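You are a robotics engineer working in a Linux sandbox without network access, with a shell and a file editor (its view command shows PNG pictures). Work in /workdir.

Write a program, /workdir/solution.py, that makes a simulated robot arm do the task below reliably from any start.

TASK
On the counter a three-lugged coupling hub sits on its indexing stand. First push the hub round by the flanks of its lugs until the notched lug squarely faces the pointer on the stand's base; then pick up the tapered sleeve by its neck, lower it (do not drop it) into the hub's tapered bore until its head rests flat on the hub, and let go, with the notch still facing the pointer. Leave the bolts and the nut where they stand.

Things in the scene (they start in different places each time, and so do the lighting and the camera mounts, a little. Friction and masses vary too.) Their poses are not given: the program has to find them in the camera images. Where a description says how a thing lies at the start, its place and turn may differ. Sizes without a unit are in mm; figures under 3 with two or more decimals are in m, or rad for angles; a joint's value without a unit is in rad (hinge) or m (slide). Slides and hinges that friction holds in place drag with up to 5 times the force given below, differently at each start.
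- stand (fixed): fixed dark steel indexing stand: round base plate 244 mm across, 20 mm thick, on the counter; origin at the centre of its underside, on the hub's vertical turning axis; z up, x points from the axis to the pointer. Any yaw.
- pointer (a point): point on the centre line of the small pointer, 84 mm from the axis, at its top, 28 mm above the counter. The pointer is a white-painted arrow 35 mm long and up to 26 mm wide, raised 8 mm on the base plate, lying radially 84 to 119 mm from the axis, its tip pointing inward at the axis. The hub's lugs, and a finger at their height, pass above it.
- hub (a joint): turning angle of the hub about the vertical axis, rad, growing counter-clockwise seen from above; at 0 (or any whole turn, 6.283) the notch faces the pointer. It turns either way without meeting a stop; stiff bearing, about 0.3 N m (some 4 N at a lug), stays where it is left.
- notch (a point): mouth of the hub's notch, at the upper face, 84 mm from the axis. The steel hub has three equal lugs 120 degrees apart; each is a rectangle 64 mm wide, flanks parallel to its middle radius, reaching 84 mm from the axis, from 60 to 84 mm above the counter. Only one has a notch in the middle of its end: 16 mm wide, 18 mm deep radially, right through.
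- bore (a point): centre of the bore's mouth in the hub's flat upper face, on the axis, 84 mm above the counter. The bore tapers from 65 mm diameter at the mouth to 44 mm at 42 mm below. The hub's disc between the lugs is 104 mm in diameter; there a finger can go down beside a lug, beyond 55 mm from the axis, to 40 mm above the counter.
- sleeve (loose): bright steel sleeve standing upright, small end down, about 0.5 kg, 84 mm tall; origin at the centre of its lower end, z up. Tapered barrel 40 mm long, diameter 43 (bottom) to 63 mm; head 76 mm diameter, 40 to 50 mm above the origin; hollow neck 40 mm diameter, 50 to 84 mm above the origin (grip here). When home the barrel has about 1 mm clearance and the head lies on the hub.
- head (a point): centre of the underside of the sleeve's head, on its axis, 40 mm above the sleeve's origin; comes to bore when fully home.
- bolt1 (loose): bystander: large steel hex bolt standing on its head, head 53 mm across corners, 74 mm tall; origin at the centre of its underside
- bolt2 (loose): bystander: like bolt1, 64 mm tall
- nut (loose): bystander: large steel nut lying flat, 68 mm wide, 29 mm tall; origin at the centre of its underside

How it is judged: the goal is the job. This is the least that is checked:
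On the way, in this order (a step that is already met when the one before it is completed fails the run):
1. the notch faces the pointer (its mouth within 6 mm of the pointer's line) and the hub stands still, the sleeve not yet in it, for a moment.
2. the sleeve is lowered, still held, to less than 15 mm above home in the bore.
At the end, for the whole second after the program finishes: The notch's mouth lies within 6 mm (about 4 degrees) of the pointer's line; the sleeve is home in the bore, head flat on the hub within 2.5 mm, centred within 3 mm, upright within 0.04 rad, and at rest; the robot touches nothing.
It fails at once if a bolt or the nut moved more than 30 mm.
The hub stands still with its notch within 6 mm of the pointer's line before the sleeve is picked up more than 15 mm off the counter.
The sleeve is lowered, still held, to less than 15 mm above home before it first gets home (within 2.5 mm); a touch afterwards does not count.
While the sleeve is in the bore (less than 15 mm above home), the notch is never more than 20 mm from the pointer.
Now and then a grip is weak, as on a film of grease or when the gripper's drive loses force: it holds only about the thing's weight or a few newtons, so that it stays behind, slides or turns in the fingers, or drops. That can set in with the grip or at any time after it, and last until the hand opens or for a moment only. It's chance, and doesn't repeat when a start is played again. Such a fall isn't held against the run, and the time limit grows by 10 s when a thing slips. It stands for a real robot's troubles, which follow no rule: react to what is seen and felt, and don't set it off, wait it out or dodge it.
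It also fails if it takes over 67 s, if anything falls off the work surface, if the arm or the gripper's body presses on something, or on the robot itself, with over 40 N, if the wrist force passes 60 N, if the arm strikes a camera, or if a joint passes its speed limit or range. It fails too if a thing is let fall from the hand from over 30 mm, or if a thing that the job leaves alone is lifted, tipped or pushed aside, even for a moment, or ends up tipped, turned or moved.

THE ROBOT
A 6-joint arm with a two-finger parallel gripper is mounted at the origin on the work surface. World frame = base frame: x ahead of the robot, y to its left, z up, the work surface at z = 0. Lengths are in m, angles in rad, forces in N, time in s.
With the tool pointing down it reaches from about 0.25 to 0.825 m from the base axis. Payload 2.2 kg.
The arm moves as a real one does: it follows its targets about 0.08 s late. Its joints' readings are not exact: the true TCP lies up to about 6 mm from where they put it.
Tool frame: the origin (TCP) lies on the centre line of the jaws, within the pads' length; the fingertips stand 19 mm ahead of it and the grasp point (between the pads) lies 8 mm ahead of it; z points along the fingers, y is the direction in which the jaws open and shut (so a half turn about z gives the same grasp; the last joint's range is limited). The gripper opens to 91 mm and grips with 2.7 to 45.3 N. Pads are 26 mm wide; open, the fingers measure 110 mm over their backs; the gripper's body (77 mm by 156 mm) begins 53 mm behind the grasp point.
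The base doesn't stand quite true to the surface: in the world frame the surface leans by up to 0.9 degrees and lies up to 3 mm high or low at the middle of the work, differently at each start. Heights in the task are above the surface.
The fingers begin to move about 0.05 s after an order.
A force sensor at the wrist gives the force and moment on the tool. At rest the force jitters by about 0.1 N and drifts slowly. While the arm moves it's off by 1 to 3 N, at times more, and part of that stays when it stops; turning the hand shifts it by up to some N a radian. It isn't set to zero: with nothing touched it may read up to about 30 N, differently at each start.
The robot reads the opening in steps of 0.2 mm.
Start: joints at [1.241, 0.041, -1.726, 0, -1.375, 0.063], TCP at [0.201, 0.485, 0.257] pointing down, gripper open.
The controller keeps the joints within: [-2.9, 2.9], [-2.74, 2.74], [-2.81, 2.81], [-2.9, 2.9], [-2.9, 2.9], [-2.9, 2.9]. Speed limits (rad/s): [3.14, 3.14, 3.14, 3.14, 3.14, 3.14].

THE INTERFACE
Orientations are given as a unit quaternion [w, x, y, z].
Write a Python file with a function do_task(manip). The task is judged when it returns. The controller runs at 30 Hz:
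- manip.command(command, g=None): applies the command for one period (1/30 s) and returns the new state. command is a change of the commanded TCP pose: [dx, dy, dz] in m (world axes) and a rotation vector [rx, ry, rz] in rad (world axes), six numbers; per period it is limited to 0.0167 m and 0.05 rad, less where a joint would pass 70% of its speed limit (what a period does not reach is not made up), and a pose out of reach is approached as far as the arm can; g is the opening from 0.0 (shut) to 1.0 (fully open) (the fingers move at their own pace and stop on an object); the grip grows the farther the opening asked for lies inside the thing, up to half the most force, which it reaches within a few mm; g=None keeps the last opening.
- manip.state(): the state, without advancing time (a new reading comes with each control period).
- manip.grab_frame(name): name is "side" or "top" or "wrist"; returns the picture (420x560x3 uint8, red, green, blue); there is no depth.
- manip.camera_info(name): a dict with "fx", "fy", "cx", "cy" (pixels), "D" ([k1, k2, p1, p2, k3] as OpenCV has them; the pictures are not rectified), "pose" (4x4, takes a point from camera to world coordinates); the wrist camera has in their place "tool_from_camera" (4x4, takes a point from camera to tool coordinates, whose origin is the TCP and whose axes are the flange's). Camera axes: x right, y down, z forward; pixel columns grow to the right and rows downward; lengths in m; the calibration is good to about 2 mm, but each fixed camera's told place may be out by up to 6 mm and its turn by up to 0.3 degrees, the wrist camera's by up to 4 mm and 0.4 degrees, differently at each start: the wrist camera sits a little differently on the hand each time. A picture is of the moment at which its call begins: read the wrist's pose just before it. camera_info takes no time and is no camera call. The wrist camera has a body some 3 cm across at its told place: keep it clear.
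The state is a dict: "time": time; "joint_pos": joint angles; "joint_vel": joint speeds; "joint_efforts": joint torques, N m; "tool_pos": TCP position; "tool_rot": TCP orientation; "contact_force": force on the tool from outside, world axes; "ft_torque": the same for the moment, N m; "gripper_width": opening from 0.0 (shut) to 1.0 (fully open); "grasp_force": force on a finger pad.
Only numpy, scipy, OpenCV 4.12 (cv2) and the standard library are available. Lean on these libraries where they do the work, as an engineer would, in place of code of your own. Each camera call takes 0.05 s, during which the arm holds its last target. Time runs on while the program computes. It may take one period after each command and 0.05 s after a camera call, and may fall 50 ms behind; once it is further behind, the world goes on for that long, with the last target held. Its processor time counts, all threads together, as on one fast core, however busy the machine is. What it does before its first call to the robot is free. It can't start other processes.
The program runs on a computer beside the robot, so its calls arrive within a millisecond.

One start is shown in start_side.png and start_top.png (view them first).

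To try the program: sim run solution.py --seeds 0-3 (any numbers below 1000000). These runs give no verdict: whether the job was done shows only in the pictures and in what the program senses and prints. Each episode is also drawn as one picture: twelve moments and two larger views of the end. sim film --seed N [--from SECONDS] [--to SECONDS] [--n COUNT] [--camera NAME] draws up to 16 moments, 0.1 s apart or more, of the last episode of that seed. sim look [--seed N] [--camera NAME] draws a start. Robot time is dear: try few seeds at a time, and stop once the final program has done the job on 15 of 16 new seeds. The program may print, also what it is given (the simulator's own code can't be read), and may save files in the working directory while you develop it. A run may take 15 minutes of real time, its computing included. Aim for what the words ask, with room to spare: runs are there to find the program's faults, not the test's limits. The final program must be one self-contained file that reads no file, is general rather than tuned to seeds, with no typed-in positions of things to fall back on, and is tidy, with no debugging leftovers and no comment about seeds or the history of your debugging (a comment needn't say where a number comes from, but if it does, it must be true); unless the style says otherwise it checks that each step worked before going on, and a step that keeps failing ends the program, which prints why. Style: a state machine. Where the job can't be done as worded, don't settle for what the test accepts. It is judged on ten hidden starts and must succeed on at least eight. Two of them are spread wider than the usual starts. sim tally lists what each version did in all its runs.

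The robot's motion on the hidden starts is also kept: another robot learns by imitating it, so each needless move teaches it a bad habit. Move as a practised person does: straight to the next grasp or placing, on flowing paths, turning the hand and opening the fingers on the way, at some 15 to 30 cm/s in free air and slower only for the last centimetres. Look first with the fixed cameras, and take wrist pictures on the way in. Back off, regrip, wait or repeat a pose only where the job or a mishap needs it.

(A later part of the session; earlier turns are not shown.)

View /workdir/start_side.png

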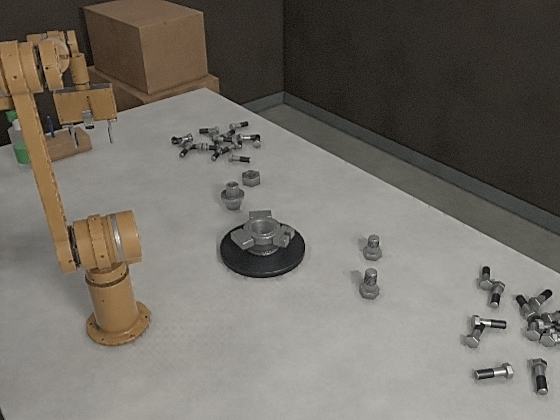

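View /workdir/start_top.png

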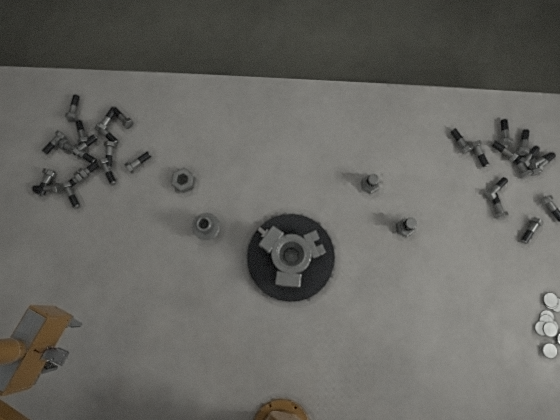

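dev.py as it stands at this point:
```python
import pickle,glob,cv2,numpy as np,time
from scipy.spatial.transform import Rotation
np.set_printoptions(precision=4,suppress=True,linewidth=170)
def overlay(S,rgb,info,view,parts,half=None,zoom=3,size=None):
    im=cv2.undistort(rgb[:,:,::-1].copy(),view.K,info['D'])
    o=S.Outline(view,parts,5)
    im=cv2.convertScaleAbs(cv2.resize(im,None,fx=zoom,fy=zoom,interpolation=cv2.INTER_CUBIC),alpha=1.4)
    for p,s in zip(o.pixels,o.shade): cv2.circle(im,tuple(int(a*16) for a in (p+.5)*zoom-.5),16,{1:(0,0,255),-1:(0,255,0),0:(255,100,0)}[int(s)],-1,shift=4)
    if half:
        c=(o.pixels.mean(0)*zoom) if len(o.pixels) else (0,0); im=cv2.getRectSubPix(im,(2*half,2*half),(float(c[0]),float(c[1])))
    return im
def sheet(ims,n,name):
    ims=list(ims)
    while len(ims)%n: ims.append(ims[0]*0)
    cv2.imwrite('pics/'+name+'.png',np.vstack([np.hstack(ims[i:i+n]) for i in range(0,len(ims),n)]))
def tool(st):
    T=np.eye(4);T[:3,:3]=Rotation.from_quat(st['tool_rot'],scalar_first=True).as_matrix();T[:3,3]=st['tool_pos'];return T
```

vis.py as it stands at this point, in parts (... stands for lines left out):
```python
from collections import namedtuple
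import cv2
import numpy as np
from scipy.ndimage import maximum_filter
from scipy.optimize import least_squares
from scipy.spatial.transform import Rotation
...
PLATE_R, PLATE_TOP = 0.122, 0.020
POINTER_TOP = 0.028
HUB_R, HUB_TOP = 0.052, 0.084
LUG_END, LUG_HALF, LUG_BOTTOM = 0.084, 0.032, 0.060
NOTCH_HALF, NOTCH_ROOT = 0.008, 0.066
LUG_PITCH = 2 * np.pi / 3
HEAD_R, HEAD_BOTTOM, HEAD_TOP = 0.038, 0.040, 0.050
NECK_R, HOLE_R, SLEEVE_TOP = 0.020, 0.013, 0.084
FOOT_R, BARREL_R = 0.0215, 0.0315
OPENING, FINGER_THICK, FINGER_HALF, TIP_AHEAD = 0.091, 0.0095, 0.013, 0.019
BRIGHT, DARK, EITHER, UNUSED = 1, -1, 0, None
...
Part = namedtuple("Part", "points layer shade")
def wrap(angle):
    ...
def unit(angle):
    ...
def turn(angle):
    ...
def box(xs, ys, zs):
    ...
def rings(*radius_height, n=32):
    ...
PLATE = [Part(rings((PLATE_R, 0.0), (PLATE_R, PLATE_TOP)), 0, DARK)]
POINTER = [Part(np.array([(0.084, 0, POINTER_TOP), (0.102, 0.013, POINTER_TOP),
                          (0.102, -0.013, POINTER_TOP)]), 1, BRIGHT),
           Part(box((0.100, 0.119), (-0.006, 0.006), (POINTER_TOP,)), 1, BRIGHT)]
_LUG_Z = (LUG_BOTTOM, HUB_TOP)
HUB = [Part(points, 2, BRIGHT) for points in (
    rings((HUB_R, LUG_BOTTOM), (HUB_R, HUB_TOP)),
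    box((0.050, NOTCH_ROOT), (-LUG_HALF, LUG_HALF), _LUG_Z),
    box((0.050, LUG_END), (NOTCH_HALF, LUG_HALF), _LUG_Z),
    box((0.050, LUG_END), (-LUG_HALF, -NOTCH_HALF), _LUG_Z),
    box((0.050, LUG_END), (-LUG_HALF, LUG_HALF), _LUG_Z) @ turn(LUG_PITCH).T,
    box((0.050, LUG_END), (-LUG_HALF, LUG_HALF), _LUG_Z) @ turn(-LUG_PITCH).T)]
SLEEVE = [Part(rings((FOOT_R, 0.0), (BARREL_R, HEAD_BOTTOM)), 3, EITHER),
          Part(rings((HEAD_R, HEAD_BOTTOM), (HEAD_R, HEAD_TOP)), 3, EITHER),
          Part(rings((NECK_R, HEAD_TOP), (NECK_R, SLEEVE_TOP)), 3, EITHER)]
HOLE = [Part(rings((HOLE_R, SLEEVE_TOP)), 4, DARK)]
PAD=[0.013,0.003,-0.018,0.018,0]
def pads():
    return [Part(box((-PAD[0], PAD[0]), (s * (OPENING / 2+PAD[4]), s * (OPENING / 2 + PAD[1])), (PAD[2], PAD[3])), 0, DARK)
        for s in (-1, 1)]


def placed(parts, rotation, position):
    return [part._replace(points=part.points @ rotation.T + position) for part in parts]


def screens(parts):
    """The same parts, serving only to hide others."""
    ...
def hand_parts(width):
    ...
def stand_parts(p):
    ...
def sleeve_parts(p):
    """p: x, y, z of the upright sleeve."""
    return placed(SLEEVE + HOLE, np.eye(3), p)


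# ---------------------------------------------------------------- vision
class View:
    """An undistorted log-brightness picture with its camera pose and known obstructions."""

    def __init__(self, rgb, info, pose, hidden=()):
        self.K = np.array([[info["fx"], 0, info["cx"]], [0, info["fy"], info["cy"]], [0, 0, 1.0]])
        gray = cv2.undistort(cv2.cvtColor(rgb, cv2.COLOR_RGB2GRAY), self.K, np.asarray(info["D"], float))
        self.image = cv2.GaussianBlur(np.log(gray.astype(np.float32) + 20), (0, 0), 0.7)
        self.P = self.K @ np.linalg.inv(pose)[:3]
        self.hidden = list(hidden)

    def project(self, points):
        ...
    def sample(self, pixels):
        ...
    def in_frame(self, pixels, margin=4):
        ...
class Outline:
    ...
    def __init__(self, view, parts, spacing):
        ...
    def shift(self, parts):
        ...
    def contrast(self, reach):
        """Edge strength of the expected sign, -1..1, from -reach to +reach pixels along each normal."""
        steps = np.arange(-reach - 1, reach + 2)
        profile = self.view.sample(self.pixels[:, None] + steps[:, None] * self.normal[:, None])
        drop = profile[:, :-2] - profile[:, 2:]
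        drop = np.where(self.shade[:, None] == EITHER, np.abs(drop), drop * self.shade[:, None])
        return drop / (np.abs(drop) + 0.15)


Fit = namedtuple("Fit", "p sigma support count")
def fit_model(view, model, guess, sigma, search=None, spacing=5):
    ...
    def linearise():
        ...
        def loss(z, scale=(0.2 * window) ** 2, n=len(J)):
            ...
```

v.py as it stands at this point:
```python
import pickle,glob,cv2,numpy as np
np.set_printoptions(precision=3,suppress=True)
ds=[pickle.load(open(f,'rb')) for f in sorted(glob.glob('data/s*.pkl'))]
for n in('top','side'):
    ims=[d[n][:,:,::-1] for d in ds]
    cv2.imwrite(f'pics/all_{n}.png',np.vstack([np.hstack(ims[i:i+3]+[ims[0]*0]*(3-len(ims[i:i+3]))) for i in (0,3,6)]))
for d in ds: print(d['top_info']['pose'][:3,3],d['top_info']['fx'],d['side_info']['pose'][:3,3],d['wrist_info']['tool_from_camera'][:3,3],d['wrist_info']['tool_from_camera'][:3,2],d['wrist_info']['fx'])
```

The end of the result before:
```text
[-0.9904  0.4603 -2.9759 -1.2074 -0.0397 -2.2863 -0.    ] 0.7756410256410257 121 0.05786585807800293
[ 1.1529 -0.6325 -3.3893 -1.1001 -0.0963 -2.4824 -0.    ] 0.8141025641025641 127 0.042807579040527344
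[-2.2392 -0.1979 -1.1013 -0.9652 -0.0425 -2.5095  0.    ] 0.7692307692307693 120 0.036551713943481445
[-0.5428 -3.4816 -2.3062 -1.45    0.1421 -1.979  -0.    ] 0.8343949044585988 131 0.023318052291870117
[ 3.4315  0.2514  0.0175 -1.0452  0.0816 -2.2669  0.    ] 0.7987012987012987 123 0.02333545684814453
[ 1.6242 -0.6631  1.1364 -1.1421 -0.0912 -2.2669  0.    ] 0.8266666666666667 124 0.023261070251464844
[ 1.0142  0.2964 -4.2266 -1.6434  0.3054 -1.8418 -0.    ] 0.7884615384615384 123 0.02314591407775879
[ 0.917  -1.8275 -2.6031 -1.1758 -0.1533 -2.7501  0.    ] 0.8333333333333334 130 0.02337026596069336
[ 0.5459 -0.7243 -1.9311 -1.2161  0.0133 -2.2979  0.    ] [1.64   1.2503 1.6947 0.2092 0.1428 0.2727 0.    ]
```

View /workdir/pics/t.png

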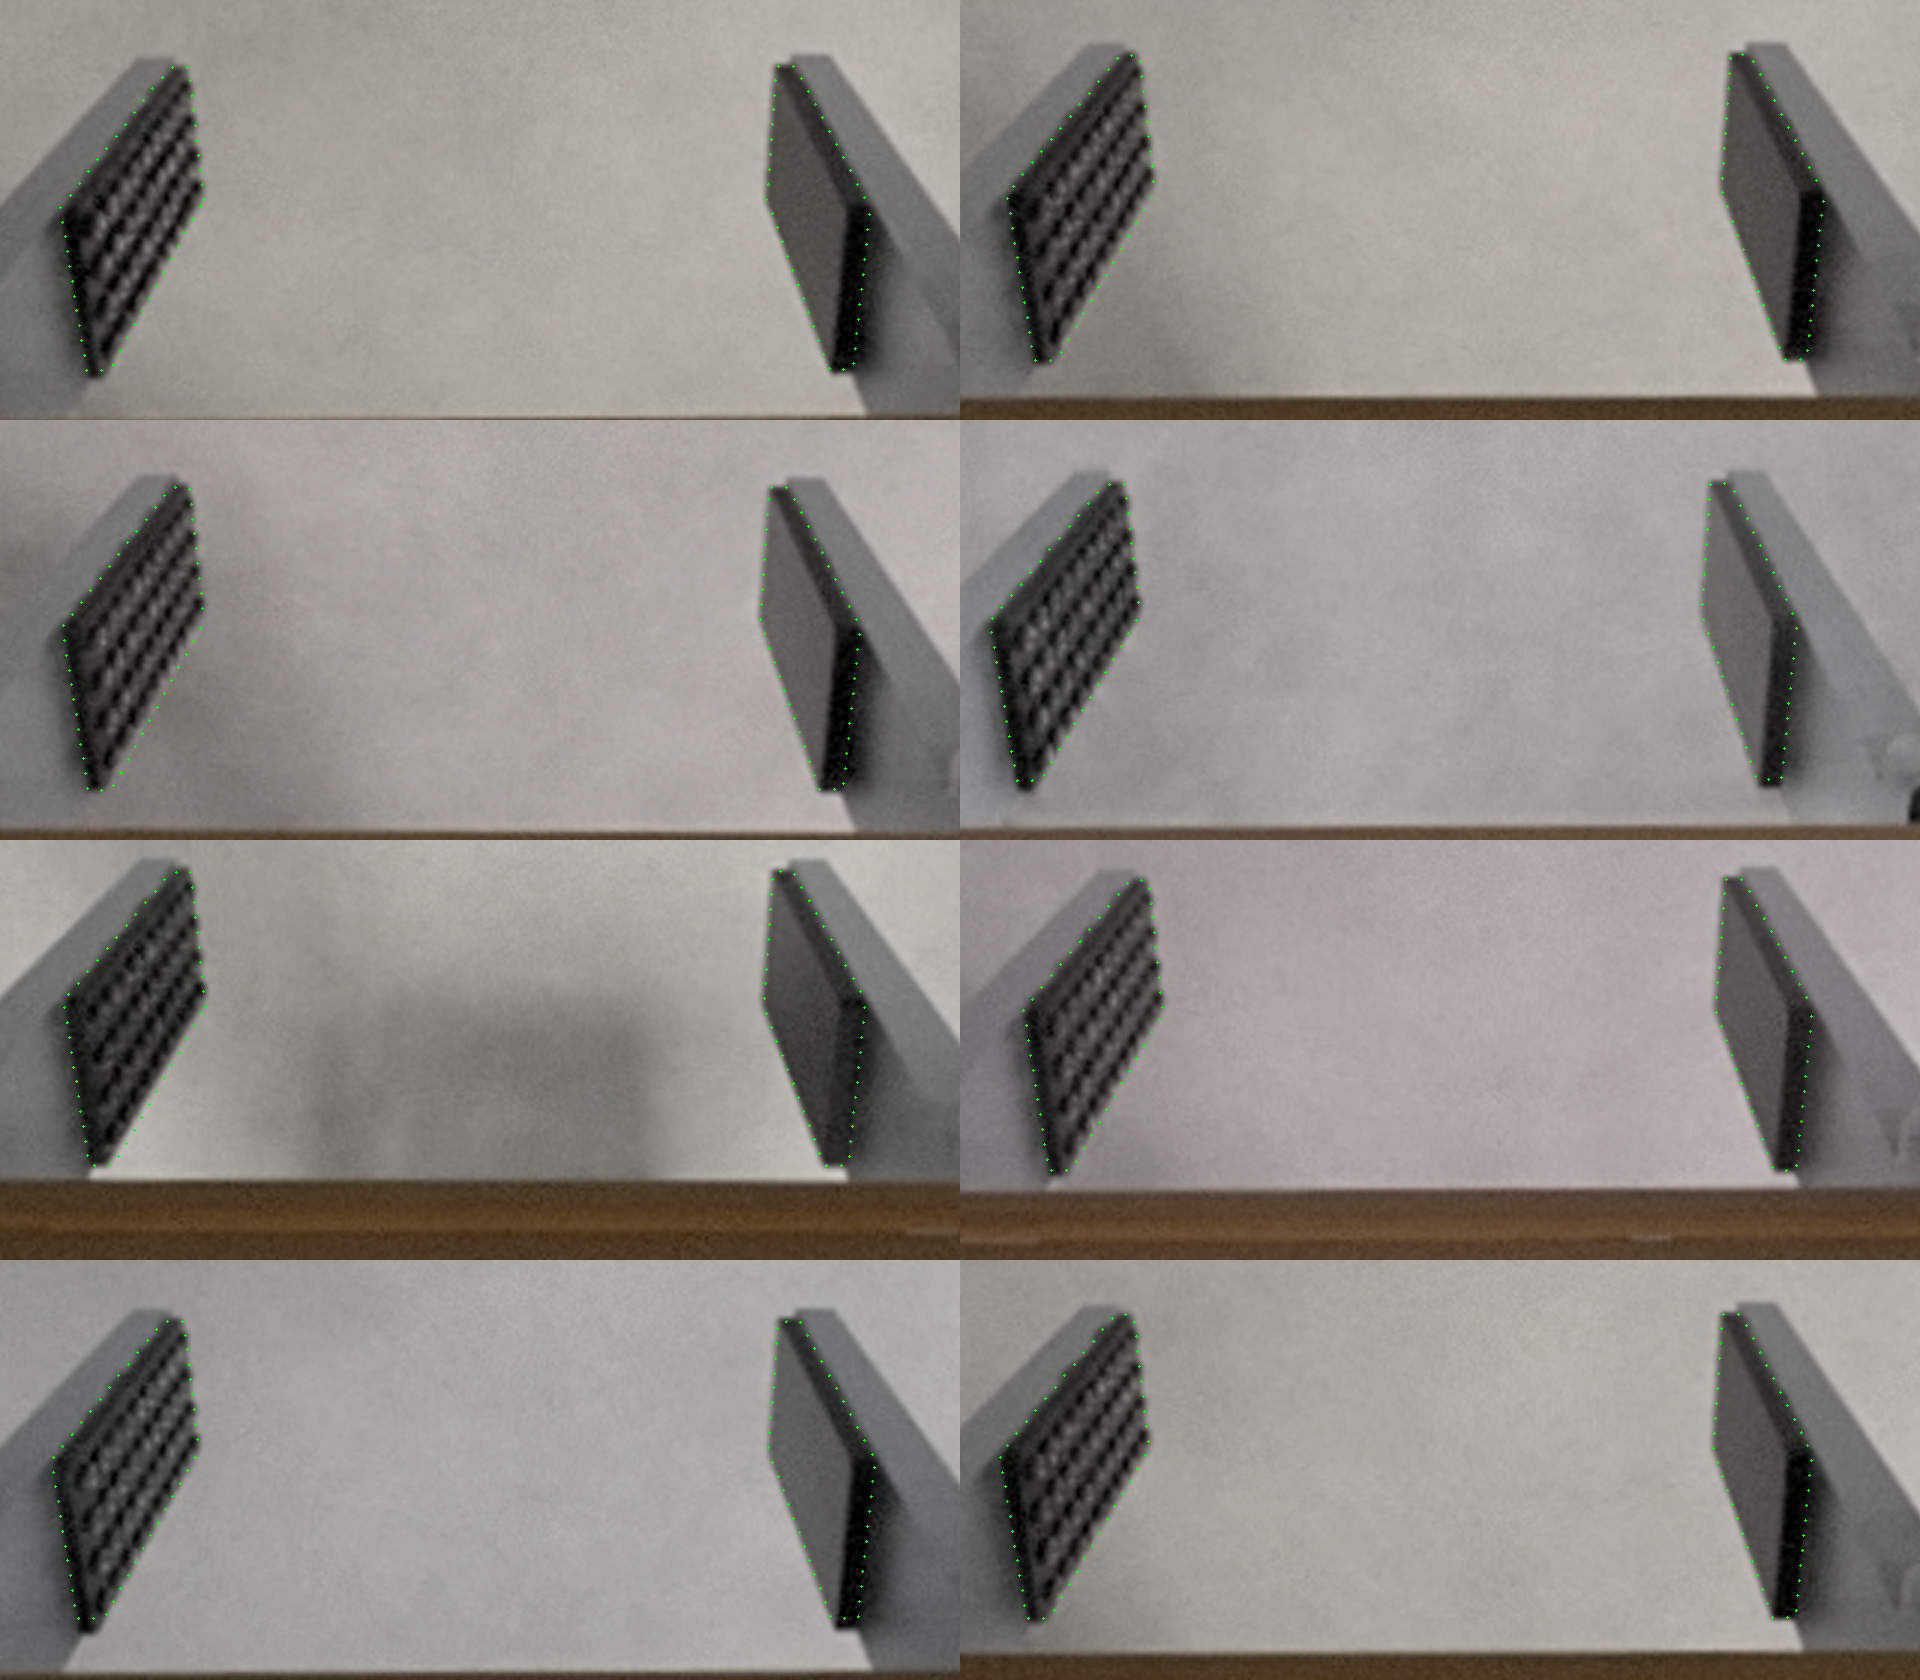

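```bash
cd /workdir; python3 - <<'E'
s=open('vis.py').read()
a=s.index("PAD=[");b=s.index("def placed")
s=s[:a]+'''PADS = [Part(box((-0.0118, 0.0118), (s * OPENING / 2, s * (OPENING / 2 + 0.003)), (-0.0215, 0.017)), 0, DARK)
        for s in (-1, 1)]


'''+s[b:]
s+='''

class Plan:
    """A grid over the arm's reach on which the top picture is searched for round things."""

    STEP = 0.004

    def __init__(self, view):
        self.view = view
        self.xy = np.stack(np.meshgrid(np.arange(0.1, 0.95, self.STEP), np.arange(-0.7, 0.7, self.STEP),
                                       indexing="ij"), axis=-1)

    def dark_disc(self, radius, height, band):
        """For each centre: how much darker than its surroundings a disc is, all round its rim."""
        pixels = self.view.project(np.dstack([self.xy, np.full(self.xy.shape[:2], height)]))
        level = self.view.sample(pixels)
        n = int((radius + band) / self.STEP) + 1
        dx, dy = np.meshgrid(*[np.arange(-n, n + 1) * self.STEP] * 2)
        r = np.hypot(dx, dy) - radius
        quarters = []
        for sector in (dx >= abs(dy), -dx >= abs(dy), dy >= abs(dx), -dy >= abs(dx)):
            outer, inner = sector & (r > 0) & (r <= band), sector & (r <= 0) & (r > -band)
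            quarters.append(cv2.filter2D(level, -1, outer / outer.sum() - inner / inner.sum()))
        score = np.sort(quarters, axis=0)[:3].mean(axis=0)
        return np.where(self.view.in_frame(pixels), score, -1)

    def peaks(self, score, count):
        i, j = np.nonzero(score == maximum_filter(score, 9))
        best = np.argsort(-score[i, j])[:count]
        return self.xy[i[best], j[best]]


def sweep(view, centre, local, angles):
    """Pixels of the points `local` turned about the vertical through `centre`: one row per angle."""
    return view.project(np.array([local @ turn(a).T for a in angles]) + centre)


def covered(view, parts, pixels):
    mask = np.zeros(view.image.shape, np.uint8)
    for part in parts:
        cv2.fillConvexPoly(mask, cv2.convexHull(np.rint(view.project(part.points)).astype(np.int32)), 1)
    return cv2.remap(cv2.dilate(mask, None), pixels.astype(np.float32), None, cv2.INTER_NEAREST) > 0


STAND_SIGMA = np.array([0.008, 0.008, 0.004, 0.05, 0.05, 0.008, 0.008])


def find_stand(top):
    """Pose of the stand, its hub and its pointer (as in stand_parts) from the top view."""
    plan = Plan(top)
    xy = plan.peaks(plan.dark_disc(PLATE_R, PLATE_TOP, 0.012), 1)[0]
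    centre = fit_model(top, lambda p: placed(PLATE, np.eye(3), p), [*xy, 0], STAND_SIGMA[:3], spacing=3).p
    angles = np.radians(np.arange(0, 360, 1.5))

    def brightness(xs, ys, z):
        return top.sample(sweep(top, centre, box(xs, ys, (z,)), angles)).mean(axis=1)

    radii, third = (0.062, 0.070, 0.078), len(angles) // 3
    lug = brightness(radii, (-0.027, -0.018, 0.018, 0.027), HUB_TOP) - brightness(radii, (-0.045, -0.038, 0.038, 0.045), HUB_TOP)
    lugs = lug.reshape(3, -1).sum(axis=0).argmax() + third * np.arange(3)
    radii = (0.072, 0.076, 0.080)
    gap = brightness(radii, (-0.024, -0.016, 0.016, 0.024), HUB_TOP) - brightness(radii, (-0.003, 0, 0.003), HUB_TOP)
    notch = angles[lugs[gap[lugs].argmax()]]

    arrow = np.vstack([box(np.linspace(0.092, 0.114, 8), (-0.003, 0.003), (POINTER_TOP,)),
                       box((0.099,), (-0.008, 0.008), (POINTER_TOP,))])
    pixels = sweep(top, centre, arrow, angles)
    seen = ~covered(top, placed(HUB, turn(notch), centre), pixels)
    level = top.sample(pixels)
    white = (np.maximum(level - np.median(level[seen]), 0) * seen).sum(axis=1) / (seen.sum(axis=1) + 3)
    pointer = angles[white.argmax()]
    print('   gap',gap[lugs],'white',white.max(),white[abs(wrap(angles-pointer))>.2].max())
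    return fit_model(top, stand_parts, [*centre, notch, pointer, 0, 0], STAND_SIGMA, spacing=2)


def find_sleeves(top, side, stand):
    plan = Plan(top)
    score = plan.dark_disc(HOLE_R, SLEEVE_TOP, 0.006) + plan.dark_disc(HEAD_R, HEAD_TOP, 0.007)
    score[np.linalg.norm(plan.xy - stand[:2], axis=-1) < PLATE_R] = -1
    score[np.linalg.norm(plan.xy, axis=-1) > 0.85] = -1
    out=[]
    for xy in plan.peaks(score, 6):
        above = fit_model(top, sleeve_parts, [*xy, 0], [0.005, 0.005, 0.002], spacing=2)
        aside = fit_model(side, lambda p: placed(SLEEVE, np.eye(3), p), above.p, [0.008, 0.008, 0.004], {0: 0.016, 1: 0.016}, spacing=2)
        out.append((above,aside))
    return out
'''
open('vis.py','w').write(s)
E
cat > t2.py <<'E'
from dev import *
import vis as S
ds=[pickle.load(open(f,'rb')) for f in sorted(glob.glob('data/s*.pkl'))]
ims=[]
for d in ds:
    t=time.time()
    top,side=[S.View(d[n],d[n+'_info'],d[n+'_info']['pose']) for n in('top','side')]
    f=S.find_stand(top);print(f.p,f.sigma,f.support,time.time()-t)
    c=S.find_sleeves(top,side,f.p);print(time.time()-t)
    for a,b in c: print('      ',a.p,'%.2f %.2f'%(a.support,b.support),(b.p-a.p)*1000)
    a,b=max(c,key=lambda x:x[0].support+x[1].support)
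    ims+=[overlay(S,d['top'],d['top_info'],top,S.stand_parts(f.p),200,4),overlay(S,d['top'],d['top_info'],top,S.sleeve_parts(a.p),200,8),overlay(S,d['side'],d['side_info'],side,S.sleeve_parts(b.p),200,8)]
sheet(ims,6,'t')
E
python3 t2.py
```

View /workdir/pics/t.png

```text
   gap [ 1.0856  0.0034 -0.0052] white 0.7436051141648066 0.0826925550188337
[ 0.6139  0.0185 -0.0036  1.4419  3.2537  0.0037  0.0033] [0.001  0.0006 0.0029 0.0124 0.0167 0.0069 0.007 ] 0.9502262443438914 0.18134617805480957
0.47899556159973145
       [ 0.6656 -0.1594  0.    ] 0.92 0.83 [-7.3158 -1.0722 -2.4434]
       [0.6963 0.4202 0.    ] 0.33 0.18 [5.0312 0.8696 1.7306]
       [0.7015 0.239  0.0001] 0.50 0.28 [ 2.0407 -0.8642  0.2095]
       [0.6374 0.5083 0.0001] 0.37 0.30 [ 5.7791 -2.8708  0.3503]
       [ 0.5607 -0.6255  0.0002] 0.42 0.21 [ 3.0568 -9.0196 -0.1513]
       [ 0.6118 -0.5315 -0.    ] 0.51 0.11 [ -1.221  -10.4762  -1.4282]
   gap [ 1.2028  0.0208 -0.002 ] white 0.6615950266520182 0.08802266347975958
[ 0.5777 -0.0656 -0.0047  1.9104  0.5094  0.0034  0.0003] [0.001  0.0007 0.003  0.0126 0.0173 0.007  0.007 ] 0.9369369369369369 0.14707064628601074
0.41113924980163574
       [ 0.475   0.3592 -0.0001] 1.00 0.94 [-2.0908 -5.4166 -2.7193]
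       [ 0.6834  0.2517 -0.    ] 0.50 0.33 [1.2425 0.7056 0.5458]
       [0.6882 0.4172 0.0001] 0.34 0.39 [3.4292 3.1199 2.1742]
       [0.5562 0.5922 0.    ] 0.32 0.50 [ 2.7977 -1.4445 -0.0273]
       [ 0.6285  0.5036 -0.    ] 0.39 0.46 [ 6.0488 -4.0983 -0.0354]
       [ 0.6225 -0.5456 -0.0001] 0.47 0.12 [-3.4724  0.6161 -0.8257]
   gap [0.891  0.0155 0.0056] white 0.8123986380440849 0.08315733500889369
[ 0.5916  0.0592 -0.0044  1.0058  3.7165  0.0034  0.0018] [0.0009 0.0006 0.0029 0.0125 0.0161 0.007  0.007 ] 0.9818181818181818 0.14595913887023926
0.4129204750061035
       [ 0.5055 -0.2505 -0.    ] 0.98 0.79 [1.2032 3.0451 0.462 ]
       [0.6654 0.2566 0.0001] 0.52 0.21 [-0.9494 -2.7838 -1.1661]
       [0.6965 0.4212 0.0001] 0.38 0.15 [-1.7761  3.4273  0.8639]
       [0.5646 0.6007 0.0001] 0.23 0.23 [ 4.5467 -3.418  -0.3725]
       [ 0.6377  0.5105 -0.    ] 0.39 0.18 [ 5.7695 -4.3833 -0.2538]
       [ 0.6197 -0.5432 -0.0001] 0.47 0.23 [-0.3083  0.2331 -0.0848]
   gap [-0.005   0.0209  0.753 ] white 0.4704659779866536 0.03980827331542969
[ 0.6685  0.0654 -0.0064  5.1582  2.8121 -0.0001  0.0039] [0.0012 0.0007 0.003  0.0153 0.0177 0.0071 0.0072] 0.9 0.12605810165405273
0.36104512214660645
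       [ 0.4846  0.2793 -0.    ] 0.92 0.94 [  3.8511 -12.2828  -3.3771]
       [ 0.525  -0.6152 -0.    ] 0.31 0.24 [-2.6745 -7.0039 -1.2291]
       [ 0.5507  0.6024 -0.    ] 0.29 0.38 [ 5.2563 -3.4761 -0.345 ]
       [ 0.6208  0.5113 -0.    ] 0.33 0.39 [-0.9674  4.3169  1.4489]
       [0.6796 0.4248 0.    ] 0.32 0.46 [4.8754 0.6234 1.5464]
       [ 0.6153 -0.5336  0.0001] 0.42 0.18 [ 2.4703 -5.8315 -0.0145]
   gap [-0.0057  0.0069  0.7262] white 0.9150824773879278 0.11680080209459577
[ 0.4697  0.0862 -0.007   6.1682  4.9217  0.0019  0.0002] [0.0007 0.0006 0.0028 0.0109 0.016  0.0069 0.0068] 0.9823788546255506 0.12271714210510254
0.3672475814819336
       [ 0.4813 -0.1921 -0.0001] 0.92 0.85 [-0.5788  0.2113 -0.6863]
       [0.6563 0.267  0.    ] 0.62 0.10 [-1.6511 -0.7173 -0.7186]
       [0.5568 0.596  0.    ] 0.26 0.35 [-0.3304 -1.365  -0.6949]
       [ 0.6292  0.503  -0.    ] 0.26 0.19 [ 7.0588 -3.0946  0.6266]
       [ 0.5232 -0.6161 -0.    ] 0.26 0.20 [-2.1877 -6.933  -1.2218]
       [ 0.5598 -0.6231 -0.0001] 0.49 0.22 [ 3.1819 -4.5293  0.4738]
   gap [ 0.8365 -0.0124  0.0128] white 0.7006322769891649 0.08683606556483678
[ 0.6599 -0.0706 -0.0072  0.9667  3.6546  0.0021  0.0032] [0.0011 0.0007 0.003  0.0139 0.0174 0.007  0.0072] 0.91324200913242 0.12380099296569824
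0.36382603645324707
       [ 0.493  -0.1544 -0.0001] 0.95 0.89 [-0.1752 -2.8627 -0.8804]
       [ 0.6951  0.207  -0.0001] 0.60 0.38 [0.9109 1.3819 0.6027]
       [0.5557 0.5965 0.    ] 0.38 0.40 [0.29   2.1849 0.9492]
       [0.6834 0.4215 0.0001] 0.42 0.33 [2.3144 3.125  1.7194]
       [ 0.6294  0.5068 -0.    ] 0.31 0.50 [ 6.7346 -3.8789  0.0852]
       [ 0.6121 -0.5417  0.0001] 0.63 0.24 [-2.089  -4.4725 -0.9353]
   gap [0.0045 0.0029 0.6449] white 0.5886233193533761 0.10004434131440662
[ 0.543   0.0737 -0.0026  4.4299  5.4947  0.0026  0.0036] [0.0009 0.0006 0.003  0.013  0.0177 0.007  0.0071] 0.9330357142857143 0.14481568336486816
0.42699646949768066
       [ 0.4308 -0.3166  0.    ] 0.89 0.78 [5.1126 5.7067 1.6524]
       [ 0.6869  0.4201 -0.    ] 0.35 0.48 [-6.5872  3.6436 -0.348 ]
       [0.5564 0.596  0.    ] 0.39 0.35 [ 4.2304 -1.0553  0.5599]
       [0.6497 0.3193 0.    ] 0.50 0.28 [-0.3401  2.1163  0.5925]
       [ 0.529  -0.623  -0.0001] 0.21 0.33 [1.7027 5.3938 0.8639]
       [ 0.6271  0.5045 -0.    ] 0.41 0.32 [ 5.468  -2.5693  0.3484]
   gap [0.6805 0.003  0.0213] white 0.7033899206864206 0.08037796387305626
[ 0.5759  0.0462 -0.0055  0.559   4.5581  0.0037  0.0014] [0.001  0.0006 0.0029 0.0121 0.0195 0.0069 0.007 ] 0.9041095890410958 0.14063334465026855
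0.39436936378479004
       [ 0.5278  0.3595 -0.    ] 0.93 0.93 [-3.9839  5.8687  1.0074]
       [0.6372 0.2446 0.0001] 0.45 0.21 [ 0.7483 -5.1787 -1.492 ]
       [0.6875 0.4204 0.    ] 0.33 0.36 [-3.0274  4.1975  0.8756]
       [0.5548 0.5977 0.0001] 0.27 0.19 [ 3.0363 -3.2661 -0.7096]
       [ 0.5605 -0.6274 -0.    ] 0.51 0.30 [ 5.6186 -5.4661  0.7395]
       [0.6288 0.508  0.    ] 0.38 0.38 [-5.7526  7.3975  1.5474]
```

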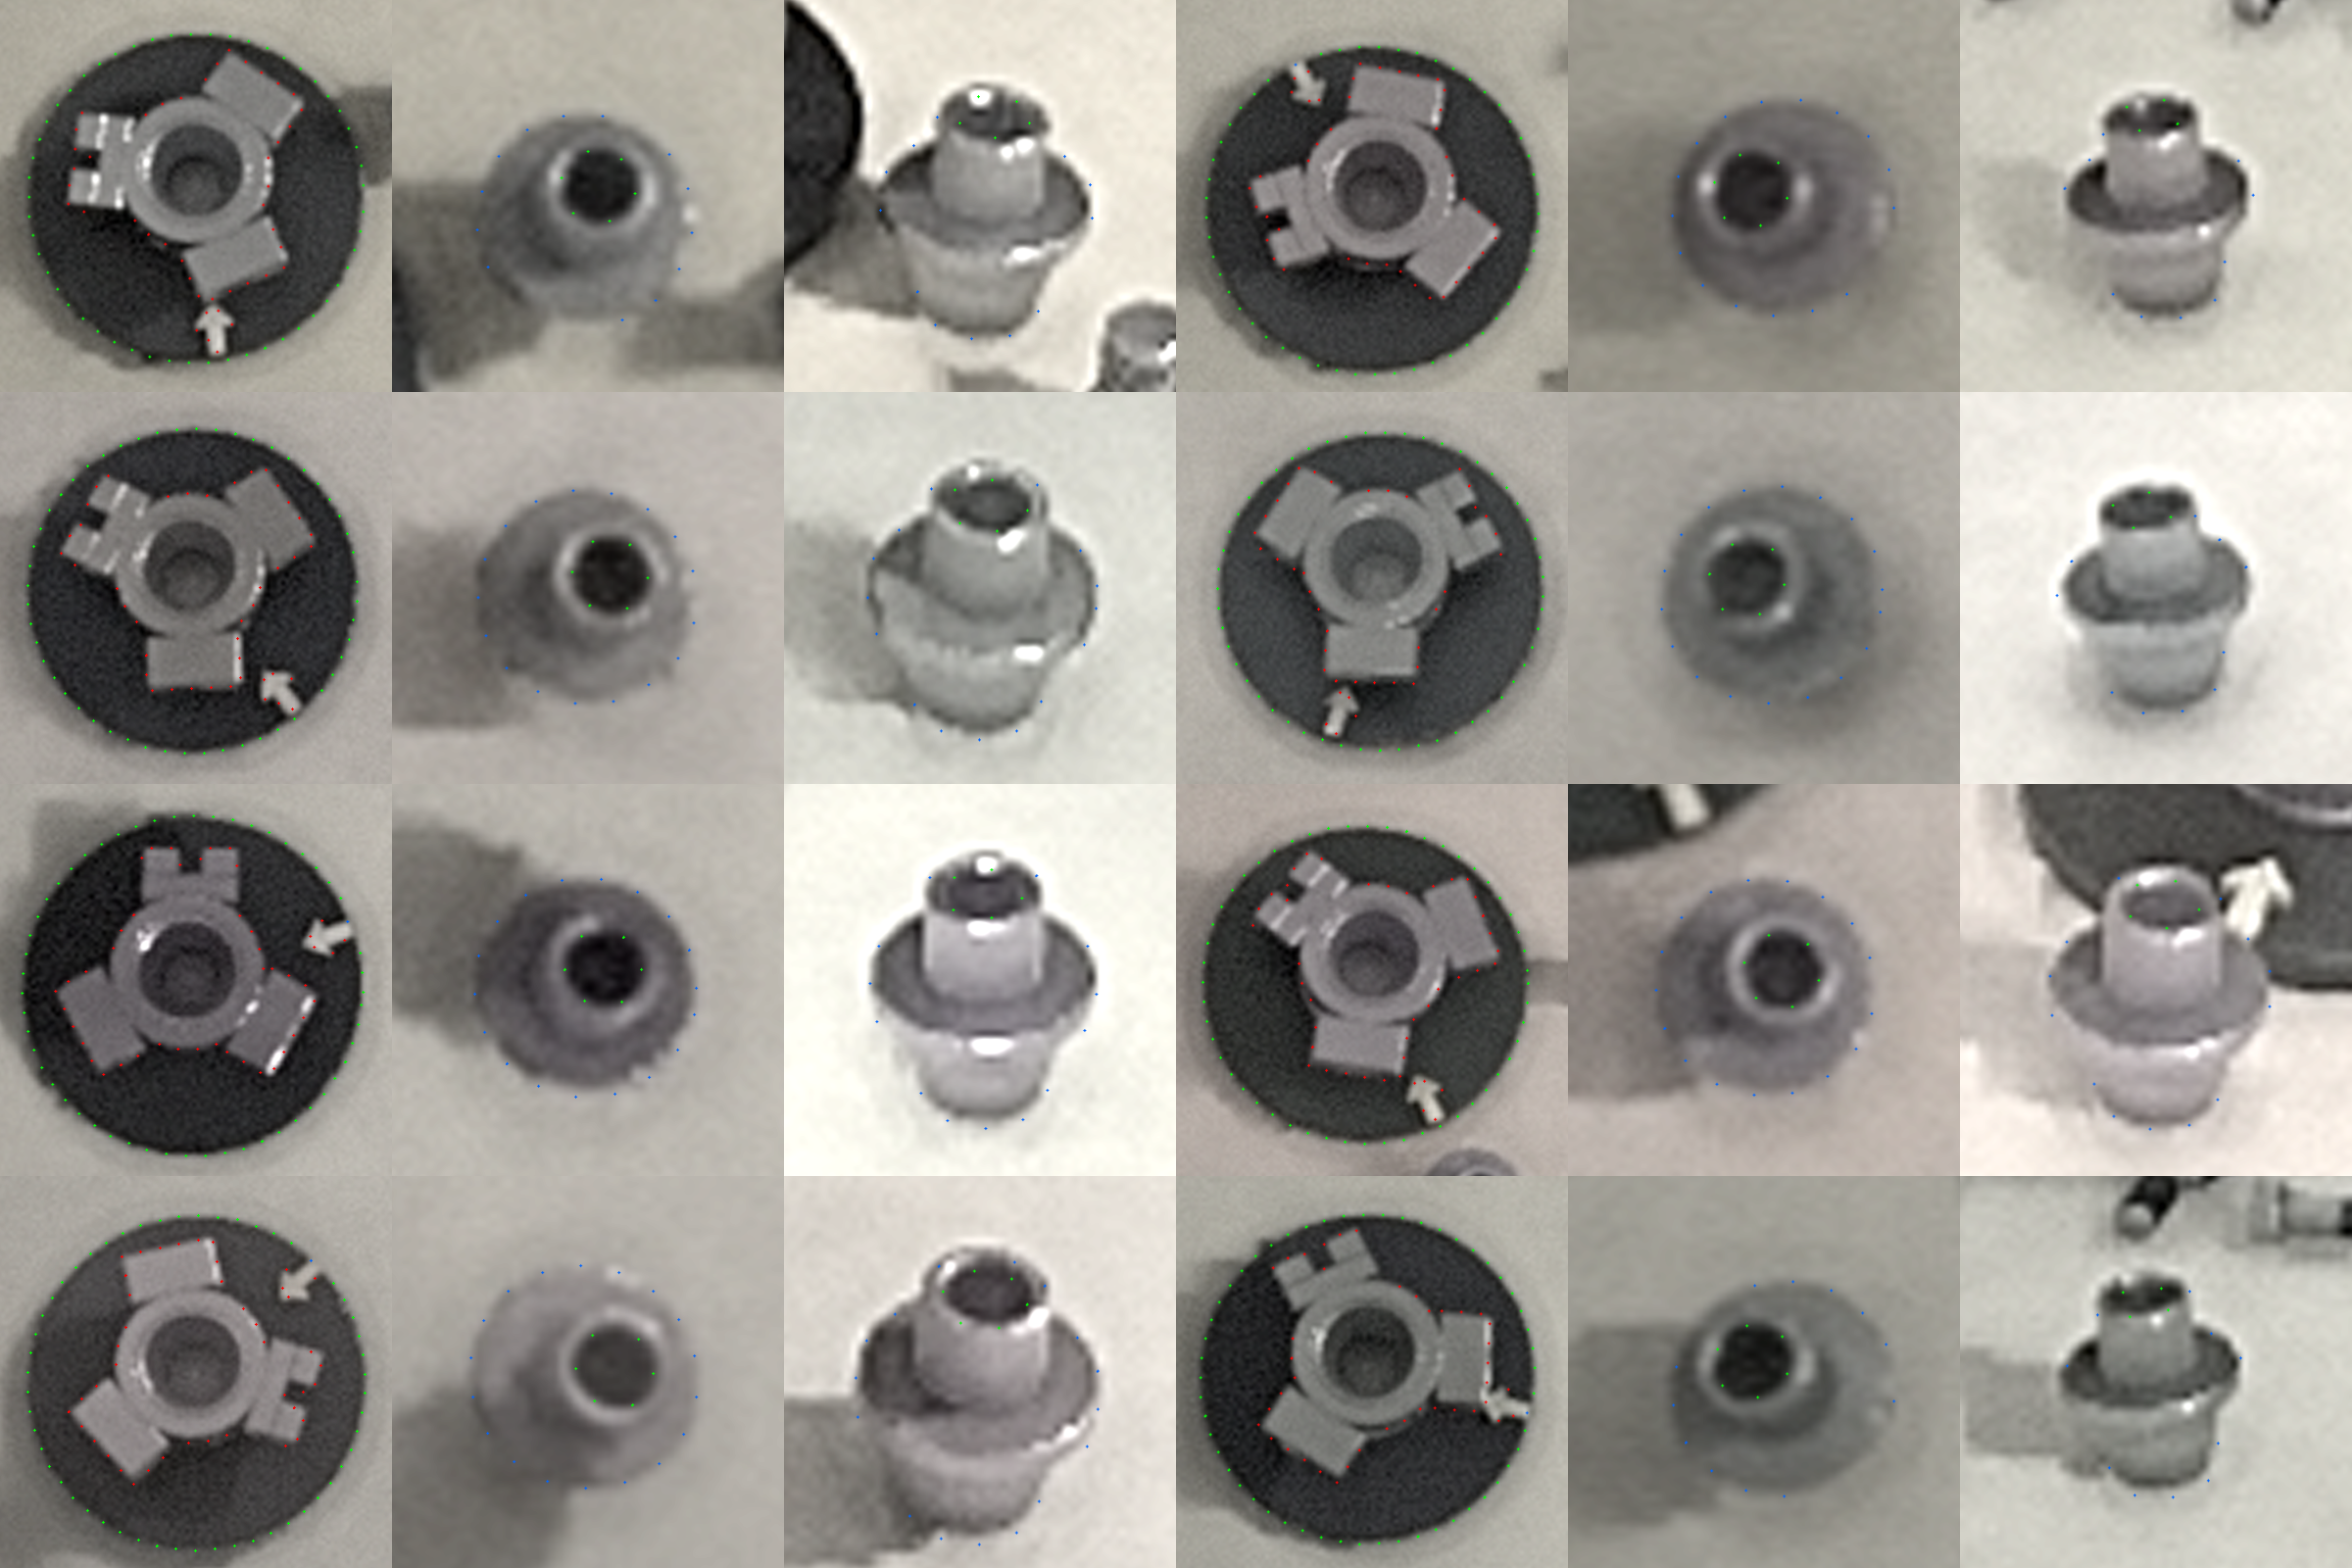

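```bash
cd /workdir; python3 - <<'E'
s=open('vis.py').read()
s=s.replace("np.log(gray.astype(np.float32) + 20), (0, 0), 0.7)","gray.astype(np.float32) + 20, (0, 0), 0.7)").replace("log-brightness","grey")
s=s.replace("drop = profile[:, :-2] - profile[:, 2:]","drop = (profile[:, :-2] - profile[:, 2:]) / profile.mean(axis=1, keepdims=True)")
s=s.replace("level = self.view.sample(pixels)","level = np.log(self.view.sample(pixels))").replace("return top.sample(sweep(top, centre, box(xs, ys, (z,)), angles)).mean","return np.log(top.sample(sweep(top, centre, box(xs, ys, (z,)), angles))).mean").replace("level = top.sample(pixels)","level = np.log(top.sample(pixels))")
open('vis.py','w').write(s)
E
cat > t3.py <<'E'
from dev import *
import vis as S
ims=[]
for fn in sorted(glob.glob('data/w_*.pkl')):
    fr,log,c,s=pickle.load(open(fn,'rb'))
    top,side=[S.View(f[2],f[3],f[3]['pose']) for f in fr[:2]]
    st=S.find_stand(top);print('top',st.p)
    sl=max(S.find_sleeves(top,side,st.p),key=lambda x:x[0].support+x[1].support)[0];print('top',sl.p)
    wi=fr[2][3];TC=wi['tool_from_camera'].copy()
    f=S.fit_model(S.View(fr[2][2],wi,TC),lambda p:S.placed(S.PADS,np.eye(3),p),np.zeros(3),[.003]*3,{0:.005,1:.005,2:.004},spacing=3)
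    print('cal',f.p*1000,f.support);TC[:3,3]-=f.p
    for k,(n,state,rgb,info) in enumerate(fr[3:]):
        if n!='wrist':continue
        t=time.time();T=tool(state)
        v=S.View(rgb,wi,T@TC,S.placed(S.hand_parts(state['gripper_width']*.091),T[:3,:3],T[:3,3]))
        if k<5:
            f=S.fit_model(v,S.stand_parts,st.p,S.STAND_SIGMA,{0:.018,1:.018});parts=S.stand_parts(f.p)
        else:
            f=S.fit_model(v,S.sleeve_parts,sl.p,[.008,.008,.005],{0:.018,1:.018,2:.008},spacing=3);parts=S.sleeve_parts(f.p)
        print(k,f.p,f.sigma,'%.2f %d t=%.3f'%(f.support,f.count,time.time()-t))
        ims.append(overlay(S,rgb,wi,v,parts,300,2 if k<5 else 4))
    ims.append(ims[-1]*0)
sheet(ims,4,'t')
E
python3 t3.py
```

View /workdir/pics/t.png

```text
   gap [ 1.1864  0.0193 -0.0009] white 0.6710765475318545 0.08986747832525344
top [ 0.5772 -0.0656 -0.0031  1.9078  0.5084  0.003  -0.0011]
top [ 0.475   0.3592 -0.0001]
cal [ 1.2615 -0.6923 -2.2729] 0.8012820512820513
0 [ 0.5829 -0.0611 -0.0045  1.9378  0.5085  0.0062 -0.0087] [0.0003 0.0005 0.0007 0.0049 0.0334 0.0059 0.0051] 0.72 125 t=0.047
1 [ 0.5806 -0.0622 -0.0046  1.9312  0.5224  0.0063 -0.0162] [0.0002 0.0002 0.0004 0.0037 0.0047 0.0031 0.0033] 0.79 228 t=0.049
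2 [ 0.5789 -0.0623 -0.0046  1.9257  0.5146  0.0041 -0.001 ] [0.0004 0.0005 0.0008 0.0075 0.0044 0.0056 0.0056] 0.72 105 t=0.047
4 [ 0.5807 -0.0617 -0.0041  1.9247  0.5101  0.0067 -0.015 ] [0.0002 0.0002 0.0003 0.0035 0.0285 0.0032 0.0037] 0.70 158 t=0.048
5 [ 0.4777  0.3674 -0.0022] [0.0007 0.0012 0.0018] 0.66 83 t=0.068
6 [ 0.4779  0.3684 -0.0035] [0.0006 0.0003 0.0017] 0.77 105 t=0.047
7 [ 0.4772  0.3683 -0.004 ] [0.0005 0.0003 0.0011] 0.69 103 t=0.034
   gap [ 0.8158 -0.0066  0.006 ] white 0.7163080487932477 0.08322622662498838
top [ 0.6592 -0.0705 -0.0063  0.969   3.6556  0.0023  0.0027]
top [ 0.493  -0.1545 -0.0001]
cal [ 1.7481 -0.7591  2.527 ] 0.8716216216216216
0 [ 0.6684 -0.0724 -0.0012  0.9719  3.6738 -0.0002  0.0065] [0.0004 0.0007 0.0014 0.0076 0.0087 0.0057 0.006 ] 0.67 101 t=0.044
1 [ 0.6657 -0.0728 -0.0003  0.9805  3.6669 -0.0006 -0.0006] [0.0002 0.0002 0.0004 0.0041 0.0064 0.0033 0.0033] 0.87 230 t=0.045
2 [ 0.6648 -0.0733 -0.0016  0.9862  3.6389 -0.0026  0.0019] [0.0005 0.0004 0.001  0.0095 0.0295 0.0055 0.0063] 0.51 70 t=0.043
4 [ 0.6661 -0.072  -0.0001  0.9714  3.6727 -0.0006  0.0031] [0.0003 0.0002 0.0004 0.0037 0.006  0.0033 0.0039] 0.60 142 t=0.041
5 [ 0.4993 -0.1596 -0.0004] [0.0008 0.0004 0.0017] 0.72 64 t=0.031
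6 [ 0.4994 -0.1589  0.    ] [0.0005 0.0003 0.0014] 0.69 95 t=0.035
7 [ 0.4993 -0.1586  0.0007] [0.0004 0.0002 0.001 ] 0.62 93 t=0.044
```

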